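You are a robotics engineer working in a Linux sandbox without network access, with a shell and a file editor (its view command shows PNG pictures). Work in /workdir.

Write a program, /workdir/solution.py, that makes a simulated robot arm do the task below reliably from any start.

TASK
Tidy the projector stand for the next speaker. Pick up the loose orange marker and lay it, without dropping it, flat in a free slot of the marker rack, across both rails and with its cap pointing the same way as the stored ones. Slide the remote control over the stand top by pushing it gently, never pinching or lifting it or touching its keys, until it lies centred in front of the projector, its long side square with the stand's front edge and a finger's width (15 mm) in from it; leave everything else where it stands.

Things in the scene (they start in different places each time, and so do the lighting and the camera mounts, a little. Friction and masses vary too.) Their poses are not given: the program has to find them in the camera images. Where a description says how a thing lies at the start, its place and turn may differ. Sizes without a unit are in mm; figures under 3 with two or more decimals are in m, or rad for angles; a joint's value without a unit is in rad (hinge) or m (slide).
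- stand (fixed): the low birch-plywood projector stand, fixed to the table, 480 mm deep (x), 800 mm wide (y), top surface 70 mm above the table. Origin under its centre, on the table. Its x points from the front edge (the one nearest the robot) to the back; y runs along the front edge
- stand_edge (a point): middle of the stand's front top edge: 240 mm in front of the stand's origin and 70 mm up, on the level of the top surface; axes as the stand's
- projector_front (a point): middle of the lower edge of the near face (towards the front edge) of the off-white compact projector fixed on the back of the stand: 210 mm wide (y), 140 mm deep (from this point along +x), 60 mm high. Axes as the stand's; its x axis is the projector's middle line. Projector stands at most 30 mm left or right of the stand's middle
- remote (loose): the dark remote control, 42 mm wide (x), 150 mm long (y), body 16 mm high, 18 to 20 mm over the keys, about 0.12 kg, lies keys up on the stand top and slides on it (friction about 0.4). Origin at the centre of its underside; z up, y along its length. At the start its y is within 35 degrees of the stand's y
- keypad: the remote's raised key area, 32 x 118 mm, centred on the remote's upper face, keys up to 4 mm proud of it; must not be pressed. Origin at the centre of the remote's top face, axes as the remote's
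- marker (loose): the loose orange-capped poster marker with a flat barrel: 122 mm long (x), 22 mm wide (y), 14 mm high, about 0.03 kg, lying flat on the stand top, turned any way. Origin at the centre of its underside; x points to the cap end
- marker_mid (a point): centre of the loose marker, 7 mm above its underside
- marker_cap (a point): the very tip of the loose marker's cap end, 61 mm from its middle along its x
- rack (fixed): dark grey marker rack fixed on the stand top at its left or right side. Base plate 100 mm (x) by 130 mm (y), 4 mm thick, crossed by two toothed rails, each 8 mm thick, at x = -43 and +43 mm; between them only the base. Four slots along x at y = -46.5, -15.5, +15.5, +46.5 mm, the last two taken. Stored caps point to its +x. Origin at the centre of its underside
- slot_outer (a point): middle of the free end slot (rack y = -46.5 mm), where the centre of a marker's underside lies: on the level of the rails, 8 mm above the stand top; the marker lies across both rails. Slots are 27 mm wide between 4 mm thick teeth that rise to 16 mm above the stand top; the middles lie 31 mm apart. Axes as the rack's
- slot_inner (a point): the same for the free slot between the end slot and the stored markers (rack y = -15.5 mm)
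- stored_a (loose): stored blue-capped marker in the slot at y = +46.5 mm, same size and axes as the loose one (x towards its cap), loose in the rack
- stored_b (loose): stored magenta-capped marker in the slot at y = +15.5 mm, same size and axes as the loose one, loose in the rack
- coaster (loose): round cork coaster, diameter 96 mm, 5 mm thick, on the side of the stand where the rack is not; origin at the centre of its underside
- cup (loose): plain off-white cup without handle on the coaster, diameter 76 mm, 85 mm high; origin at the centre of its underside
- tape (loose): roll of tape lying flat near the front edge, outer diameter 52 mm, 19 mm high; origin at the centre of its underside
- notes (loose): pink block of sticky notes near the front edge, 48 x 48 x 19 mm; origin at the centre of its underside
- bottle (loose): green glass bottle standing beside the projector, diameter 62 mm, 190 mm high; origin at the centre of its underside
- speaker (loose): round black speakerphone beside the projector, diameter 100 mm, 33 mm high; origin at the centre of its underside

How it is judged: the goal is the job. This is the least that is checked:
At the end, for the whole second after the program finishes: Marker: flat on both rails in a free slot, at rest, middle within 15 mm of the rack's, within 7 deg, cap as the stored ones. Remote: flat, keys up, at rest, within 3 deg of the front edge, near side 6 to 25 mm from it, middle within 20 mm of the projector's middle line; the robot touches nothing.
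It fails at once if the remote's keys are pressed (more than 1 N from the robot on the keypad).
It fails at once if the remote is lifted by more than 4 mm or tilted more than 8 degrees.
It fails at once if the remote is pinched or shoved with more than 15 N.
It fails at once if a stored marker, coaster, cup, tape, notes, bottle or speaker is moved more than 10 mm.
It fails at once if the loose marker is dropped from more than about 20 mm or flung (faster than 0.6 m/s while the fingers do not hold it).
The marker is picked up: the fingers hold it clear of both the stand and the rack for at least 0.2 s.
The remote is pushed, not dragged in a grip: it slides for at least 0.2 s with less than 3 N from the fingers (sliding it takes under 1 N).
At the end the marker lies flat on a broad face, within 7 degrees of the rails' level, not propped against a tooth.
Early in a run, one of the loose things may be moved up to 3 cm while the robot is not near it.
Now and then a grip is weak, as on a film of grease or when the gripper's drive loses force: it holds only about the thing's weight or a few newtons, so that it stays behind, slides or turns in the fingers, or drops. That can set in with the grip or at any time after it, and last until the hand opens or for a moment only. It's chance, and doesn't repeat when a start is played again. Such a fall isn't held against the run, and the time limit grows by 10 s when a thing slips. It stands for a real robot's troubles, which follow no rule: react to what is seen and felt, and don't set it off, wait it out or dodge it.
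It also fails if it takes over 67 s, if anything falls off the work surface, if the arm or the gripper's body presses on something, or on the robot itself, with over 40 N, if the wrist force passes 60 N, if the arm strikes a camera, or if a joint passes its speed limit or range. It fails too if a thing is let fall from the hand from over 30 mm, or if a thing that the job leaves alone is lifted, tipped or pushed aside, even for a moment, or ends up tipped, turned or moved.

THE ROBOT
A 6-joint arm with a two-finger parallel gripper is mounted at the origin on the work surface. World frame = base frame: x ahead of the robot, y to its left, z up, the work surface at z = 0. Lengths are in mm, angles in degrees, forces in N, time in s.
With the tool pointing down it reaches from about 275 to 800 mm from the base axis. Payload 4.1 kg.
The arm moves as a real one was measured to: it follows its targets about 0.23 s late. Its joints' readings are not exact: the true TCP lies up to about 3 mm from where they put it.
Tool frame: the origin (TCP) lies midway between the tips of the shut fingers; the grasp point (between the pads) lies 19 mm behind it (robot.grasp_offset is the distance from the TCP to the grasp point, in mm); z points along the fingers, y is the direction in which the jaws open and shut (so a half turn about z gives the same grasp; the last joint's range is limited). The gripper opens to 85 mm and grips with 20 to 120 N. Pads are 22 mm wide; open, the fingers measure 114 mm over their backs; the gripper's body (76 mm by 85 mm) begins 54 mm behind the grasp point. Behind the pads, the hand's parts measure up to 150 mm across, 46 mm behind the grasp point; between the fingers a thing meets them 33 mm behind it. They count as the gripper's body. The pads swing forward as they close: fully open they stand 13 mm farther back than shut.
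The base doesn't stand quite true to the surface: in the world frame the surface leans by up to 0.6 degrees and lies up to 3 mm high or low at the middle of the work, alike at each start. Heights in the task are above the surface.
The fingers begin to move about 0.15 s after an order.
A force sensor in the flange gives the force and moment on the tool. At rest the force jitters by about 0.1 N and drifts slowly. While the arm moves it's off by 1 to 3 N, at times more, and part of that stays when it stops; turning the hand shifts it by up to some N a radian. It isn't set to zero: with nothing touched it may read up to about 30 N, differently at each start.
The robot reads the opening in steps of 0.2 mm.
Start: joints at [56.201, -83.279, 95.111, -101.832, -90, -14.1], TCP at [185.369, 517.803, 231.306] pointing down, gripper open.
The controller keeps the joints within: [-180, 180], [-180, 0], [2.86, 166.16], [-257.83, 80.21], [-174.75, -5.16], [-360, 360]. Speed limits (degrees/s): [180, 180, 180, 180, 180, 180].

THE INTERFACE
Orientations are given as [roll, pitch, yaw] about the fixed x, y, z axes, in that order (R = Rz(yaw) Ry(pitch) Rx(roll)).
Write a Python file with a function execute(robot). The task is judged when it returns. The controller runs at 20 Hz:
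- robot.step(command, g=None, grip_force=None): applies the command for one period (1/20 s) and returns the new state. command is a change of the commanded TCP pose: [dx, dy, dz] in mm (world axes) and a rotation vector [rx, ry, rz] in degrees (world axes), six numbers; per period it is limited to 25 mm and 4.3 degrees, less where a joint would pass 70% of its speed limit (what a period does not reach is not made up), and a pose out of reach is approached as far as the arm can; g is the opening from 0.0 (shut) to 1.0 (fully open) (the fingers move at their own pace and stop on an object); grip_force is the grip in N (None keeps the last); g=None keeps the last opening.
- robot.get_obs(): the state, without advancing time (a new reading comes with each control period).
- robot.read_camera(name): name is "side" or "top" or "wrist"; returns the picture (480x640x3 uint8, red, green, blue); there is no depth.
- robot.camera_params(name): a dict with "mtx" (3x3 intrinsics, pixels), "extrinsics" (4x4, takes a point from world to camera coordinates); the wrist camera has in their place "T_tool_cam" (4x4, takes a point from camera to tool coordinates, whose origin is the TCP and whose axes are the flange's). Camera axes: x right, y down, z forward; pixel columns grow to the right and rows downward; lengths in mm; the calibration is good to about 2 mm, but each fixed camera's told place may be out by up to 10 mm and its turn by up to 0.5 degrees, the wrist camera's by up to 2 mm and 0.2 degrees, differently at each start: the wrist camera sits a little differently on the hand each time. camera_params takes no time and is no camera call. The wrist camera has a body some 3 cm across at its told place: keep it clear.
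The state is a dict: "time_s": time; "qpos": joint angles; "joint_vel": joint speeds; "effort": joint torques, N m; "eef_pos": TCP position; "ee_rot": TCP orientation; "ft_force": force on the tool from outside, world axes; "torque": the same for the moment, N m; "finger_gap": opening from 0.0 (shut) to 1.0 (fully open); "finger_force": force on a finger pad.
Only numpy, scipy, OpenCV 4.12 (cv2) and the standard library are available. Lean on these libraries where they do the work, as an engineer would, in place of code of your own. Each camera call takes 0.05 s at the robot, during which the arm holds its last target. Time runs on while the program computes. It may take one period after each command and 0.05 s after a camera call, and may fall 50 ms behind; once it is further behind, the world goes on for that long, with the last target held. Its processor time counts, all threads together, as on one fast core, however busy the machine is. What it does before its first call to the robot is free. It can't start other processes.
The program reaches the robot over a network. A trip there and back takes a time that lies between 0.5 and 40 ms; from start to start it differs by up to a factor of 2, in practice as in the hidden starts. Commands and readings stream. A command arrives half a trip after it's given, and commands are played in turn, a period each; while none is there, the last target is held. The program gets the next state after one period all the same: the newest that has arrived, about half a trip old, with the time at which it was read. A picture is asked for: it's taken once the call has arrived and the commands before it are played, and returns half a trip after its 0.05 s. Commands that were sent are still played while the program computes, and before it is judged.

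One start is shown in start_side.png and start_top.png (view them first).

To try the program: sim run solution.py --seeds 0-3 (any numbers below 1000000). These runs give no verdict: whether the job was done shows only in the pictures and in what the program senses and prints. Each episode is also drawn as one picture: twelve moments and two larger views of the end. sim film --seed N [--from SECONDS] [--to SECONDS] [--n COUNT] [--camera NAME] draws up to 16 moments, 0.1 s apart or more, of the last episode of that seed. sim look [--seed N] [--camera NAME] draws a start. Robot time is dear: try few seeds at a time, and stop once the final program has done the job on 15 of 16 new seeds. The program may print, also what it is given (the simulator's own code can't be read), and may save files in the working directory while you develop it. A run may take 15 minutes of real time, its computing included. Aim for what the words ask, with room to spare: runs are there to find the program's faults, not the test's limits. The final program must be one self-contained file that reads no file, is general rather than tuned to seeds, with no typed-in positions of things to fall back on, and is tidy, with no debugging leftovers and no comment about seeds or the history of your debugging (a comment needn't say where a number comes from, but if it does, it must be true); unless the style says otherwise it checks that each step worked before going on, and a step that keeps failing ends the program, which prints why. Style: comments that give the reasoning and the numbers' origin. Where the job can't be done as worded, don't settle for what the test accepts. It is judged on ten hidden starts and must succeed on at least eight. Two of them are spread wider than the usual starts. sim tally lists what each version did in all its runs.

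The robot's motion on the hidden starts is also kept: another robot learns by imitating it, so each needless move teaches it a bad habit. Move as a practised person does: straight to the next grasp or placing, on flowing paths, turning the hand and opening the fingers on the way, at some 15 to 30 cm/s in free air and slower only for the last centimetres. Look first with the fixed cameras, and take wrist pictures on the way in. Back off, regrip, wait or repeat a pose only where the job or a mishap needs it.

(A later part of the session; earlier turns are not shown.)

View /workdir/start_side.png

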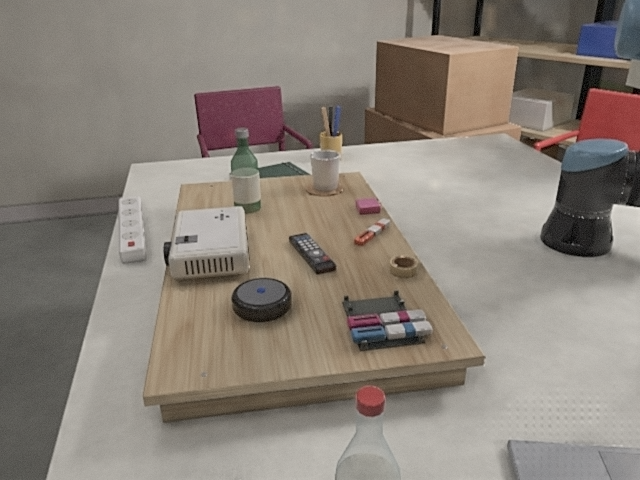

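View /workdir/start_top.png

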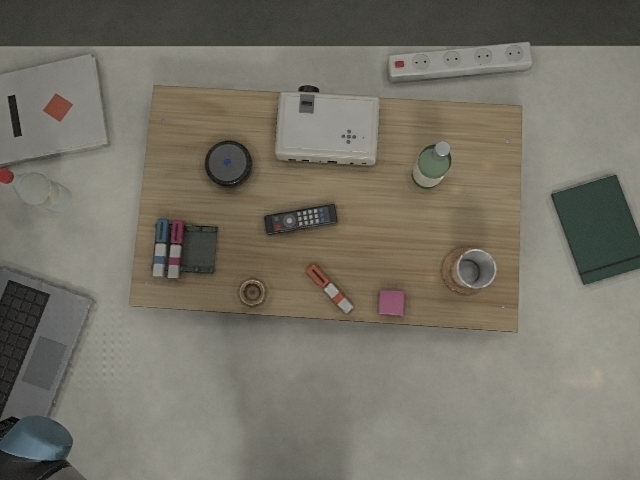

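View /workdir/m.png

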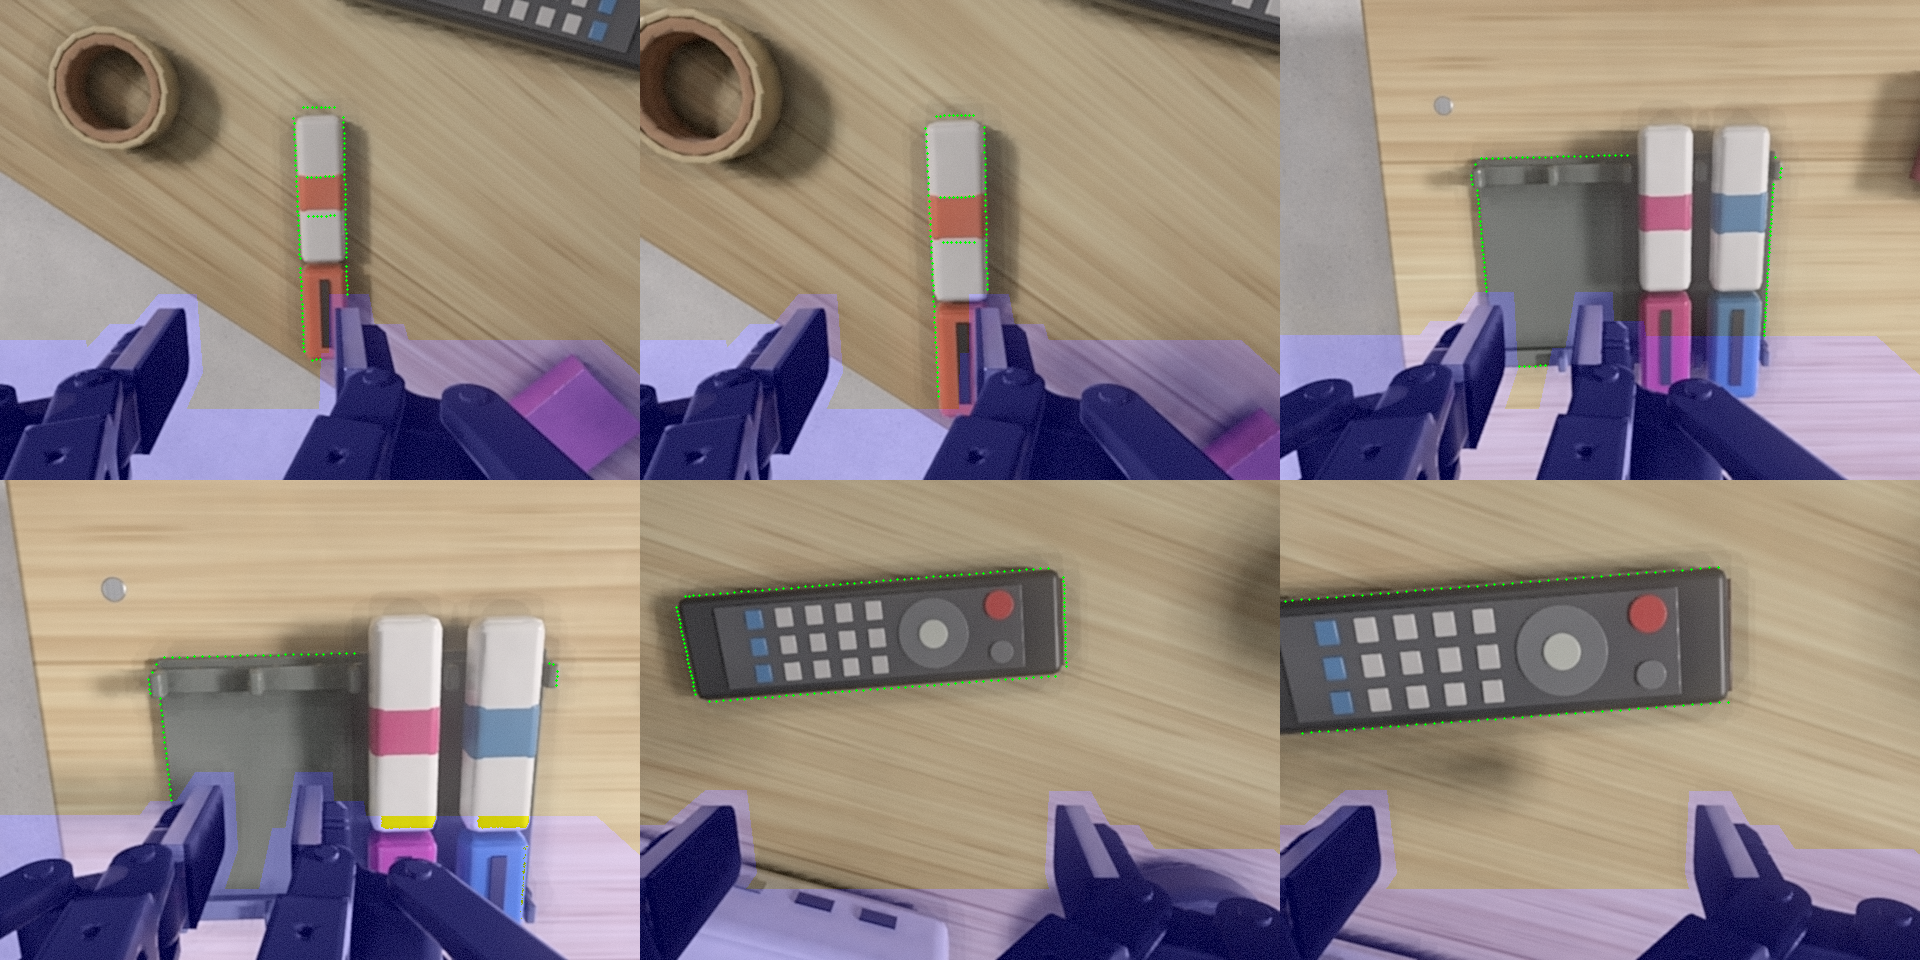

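```bash
cd /workdir; python3 - <<'E'
import re
s=open('solution.py').read()
s=s.replace('''                      box(-20, 15, inner - 4, inner + 18, back + 42, 90),
                      box(-20, 18, inner + 10, 75, back + 42, 90),
                      box(-20, 20, 0, 40, 72, 90)):''','''                      box(-20, 13, inner - 3, inner + 18, back + 42, 80),
                      box(-20, 12, inner + 10, 75, back + 42, 80),
                      box(-20, 15, 0, inner + 10, 74, 80)):''')
s=s.replace('''    flat = {colour: cv2.warpPerspective(view.maps[colour], warp, (2 * nx + 1, 2 * ny + 1),
                                        flags=cv2.INTER_LINEAR | cv2.WARP_INVERSE_MAP)
            for colour, _, _ in model.paint}
''','''
    def flatten(image, border=0):
        return cv2.warpPerspective(image, warp, (2 * nx + 1, 2 * ny + 1), borderValue=border,
                                   flags=cv2.INTER_LINEAR | cv2.WARP_INVERSE_MAP)

    # What cannot be seen counts as nearly half a match, or things would be drawn into view.
    unseen = flatten(view.blind, 1) > 0
    flat = {colour: np.where(unseen, np.float32(0.42), flatten(view.maps[colour]))
            for colour, _, _ in model.paint}
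''').replace("stand.add(view, tolerance=1.5)","stand.add(view, tolerance=3)").replace("BAND = (-31.0, -13.0)","BAND = (-33.0, -17.0)")
open('solution.py','w').write(s)
E
cat > t6.py <<'E'
exec(open('t4.py').read().split('J={}')[0])
for T,ii,p0 in((MARKER,(0,1,2,3,7,11),[482.5,54.3,70,223]),(REMOTE,(16,17),[621.4,73.7,70,27.5])):
  rows=[]
  for i in ii:
    v=mk(*D['w'][i]); rows.append(measure_edges(v,T,np.array(p0,float),9))
  R=np.vstack(rows); o=R[:,7]==1; x,y=R[:,0],R[:,1]
  if T is MARKER: G=dict(b0=~o&(x<-24),b1=~o&(x>-24),barrel=o&(x>-58)&(x<10)&((x<-35)|(x>-15)),band=o&(x>-32)&(x<-18),cap=o&(x>17)&(x<58),ends=o&(abs(x)>59))
  else: G=dict(sides=abs(y)<72.5,e1=y>73,)
  M=np.array(list(G.values())).T*1.
  f=lambda q:Track.misfit(np.r_[q[:4],0,0],R)+M@q[4:]
  r=least_squares(f,np.r_[p0,np.zeros(len(G))],loss='soft_l1',f_scale=.2); print(r.x[:4],dict(zip(G,r.x[4:].round(2))),M.sum(0),np.median(abs(r.fun)))
E
python3 t6.py
```

```text
[481.18  53.32  68.74 223.19] {'b0': np.float64(0.86), 'b1': np.float64(-1.31), 'barrel': np.float64(-0.48), 'band': np.float64(0.02), 'cap': np.float64(0.43), 'ends': np.float64(-0.18)} [ 50.  50. 234.  72. 118.  84.] 0.1716083113565413
[621.46  73.81  69.76  27.5 ] {'sides': np.float64(-0.76), 'e1': np.float64(-0.53)} [200.  52.] 0.08419593458006958
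```

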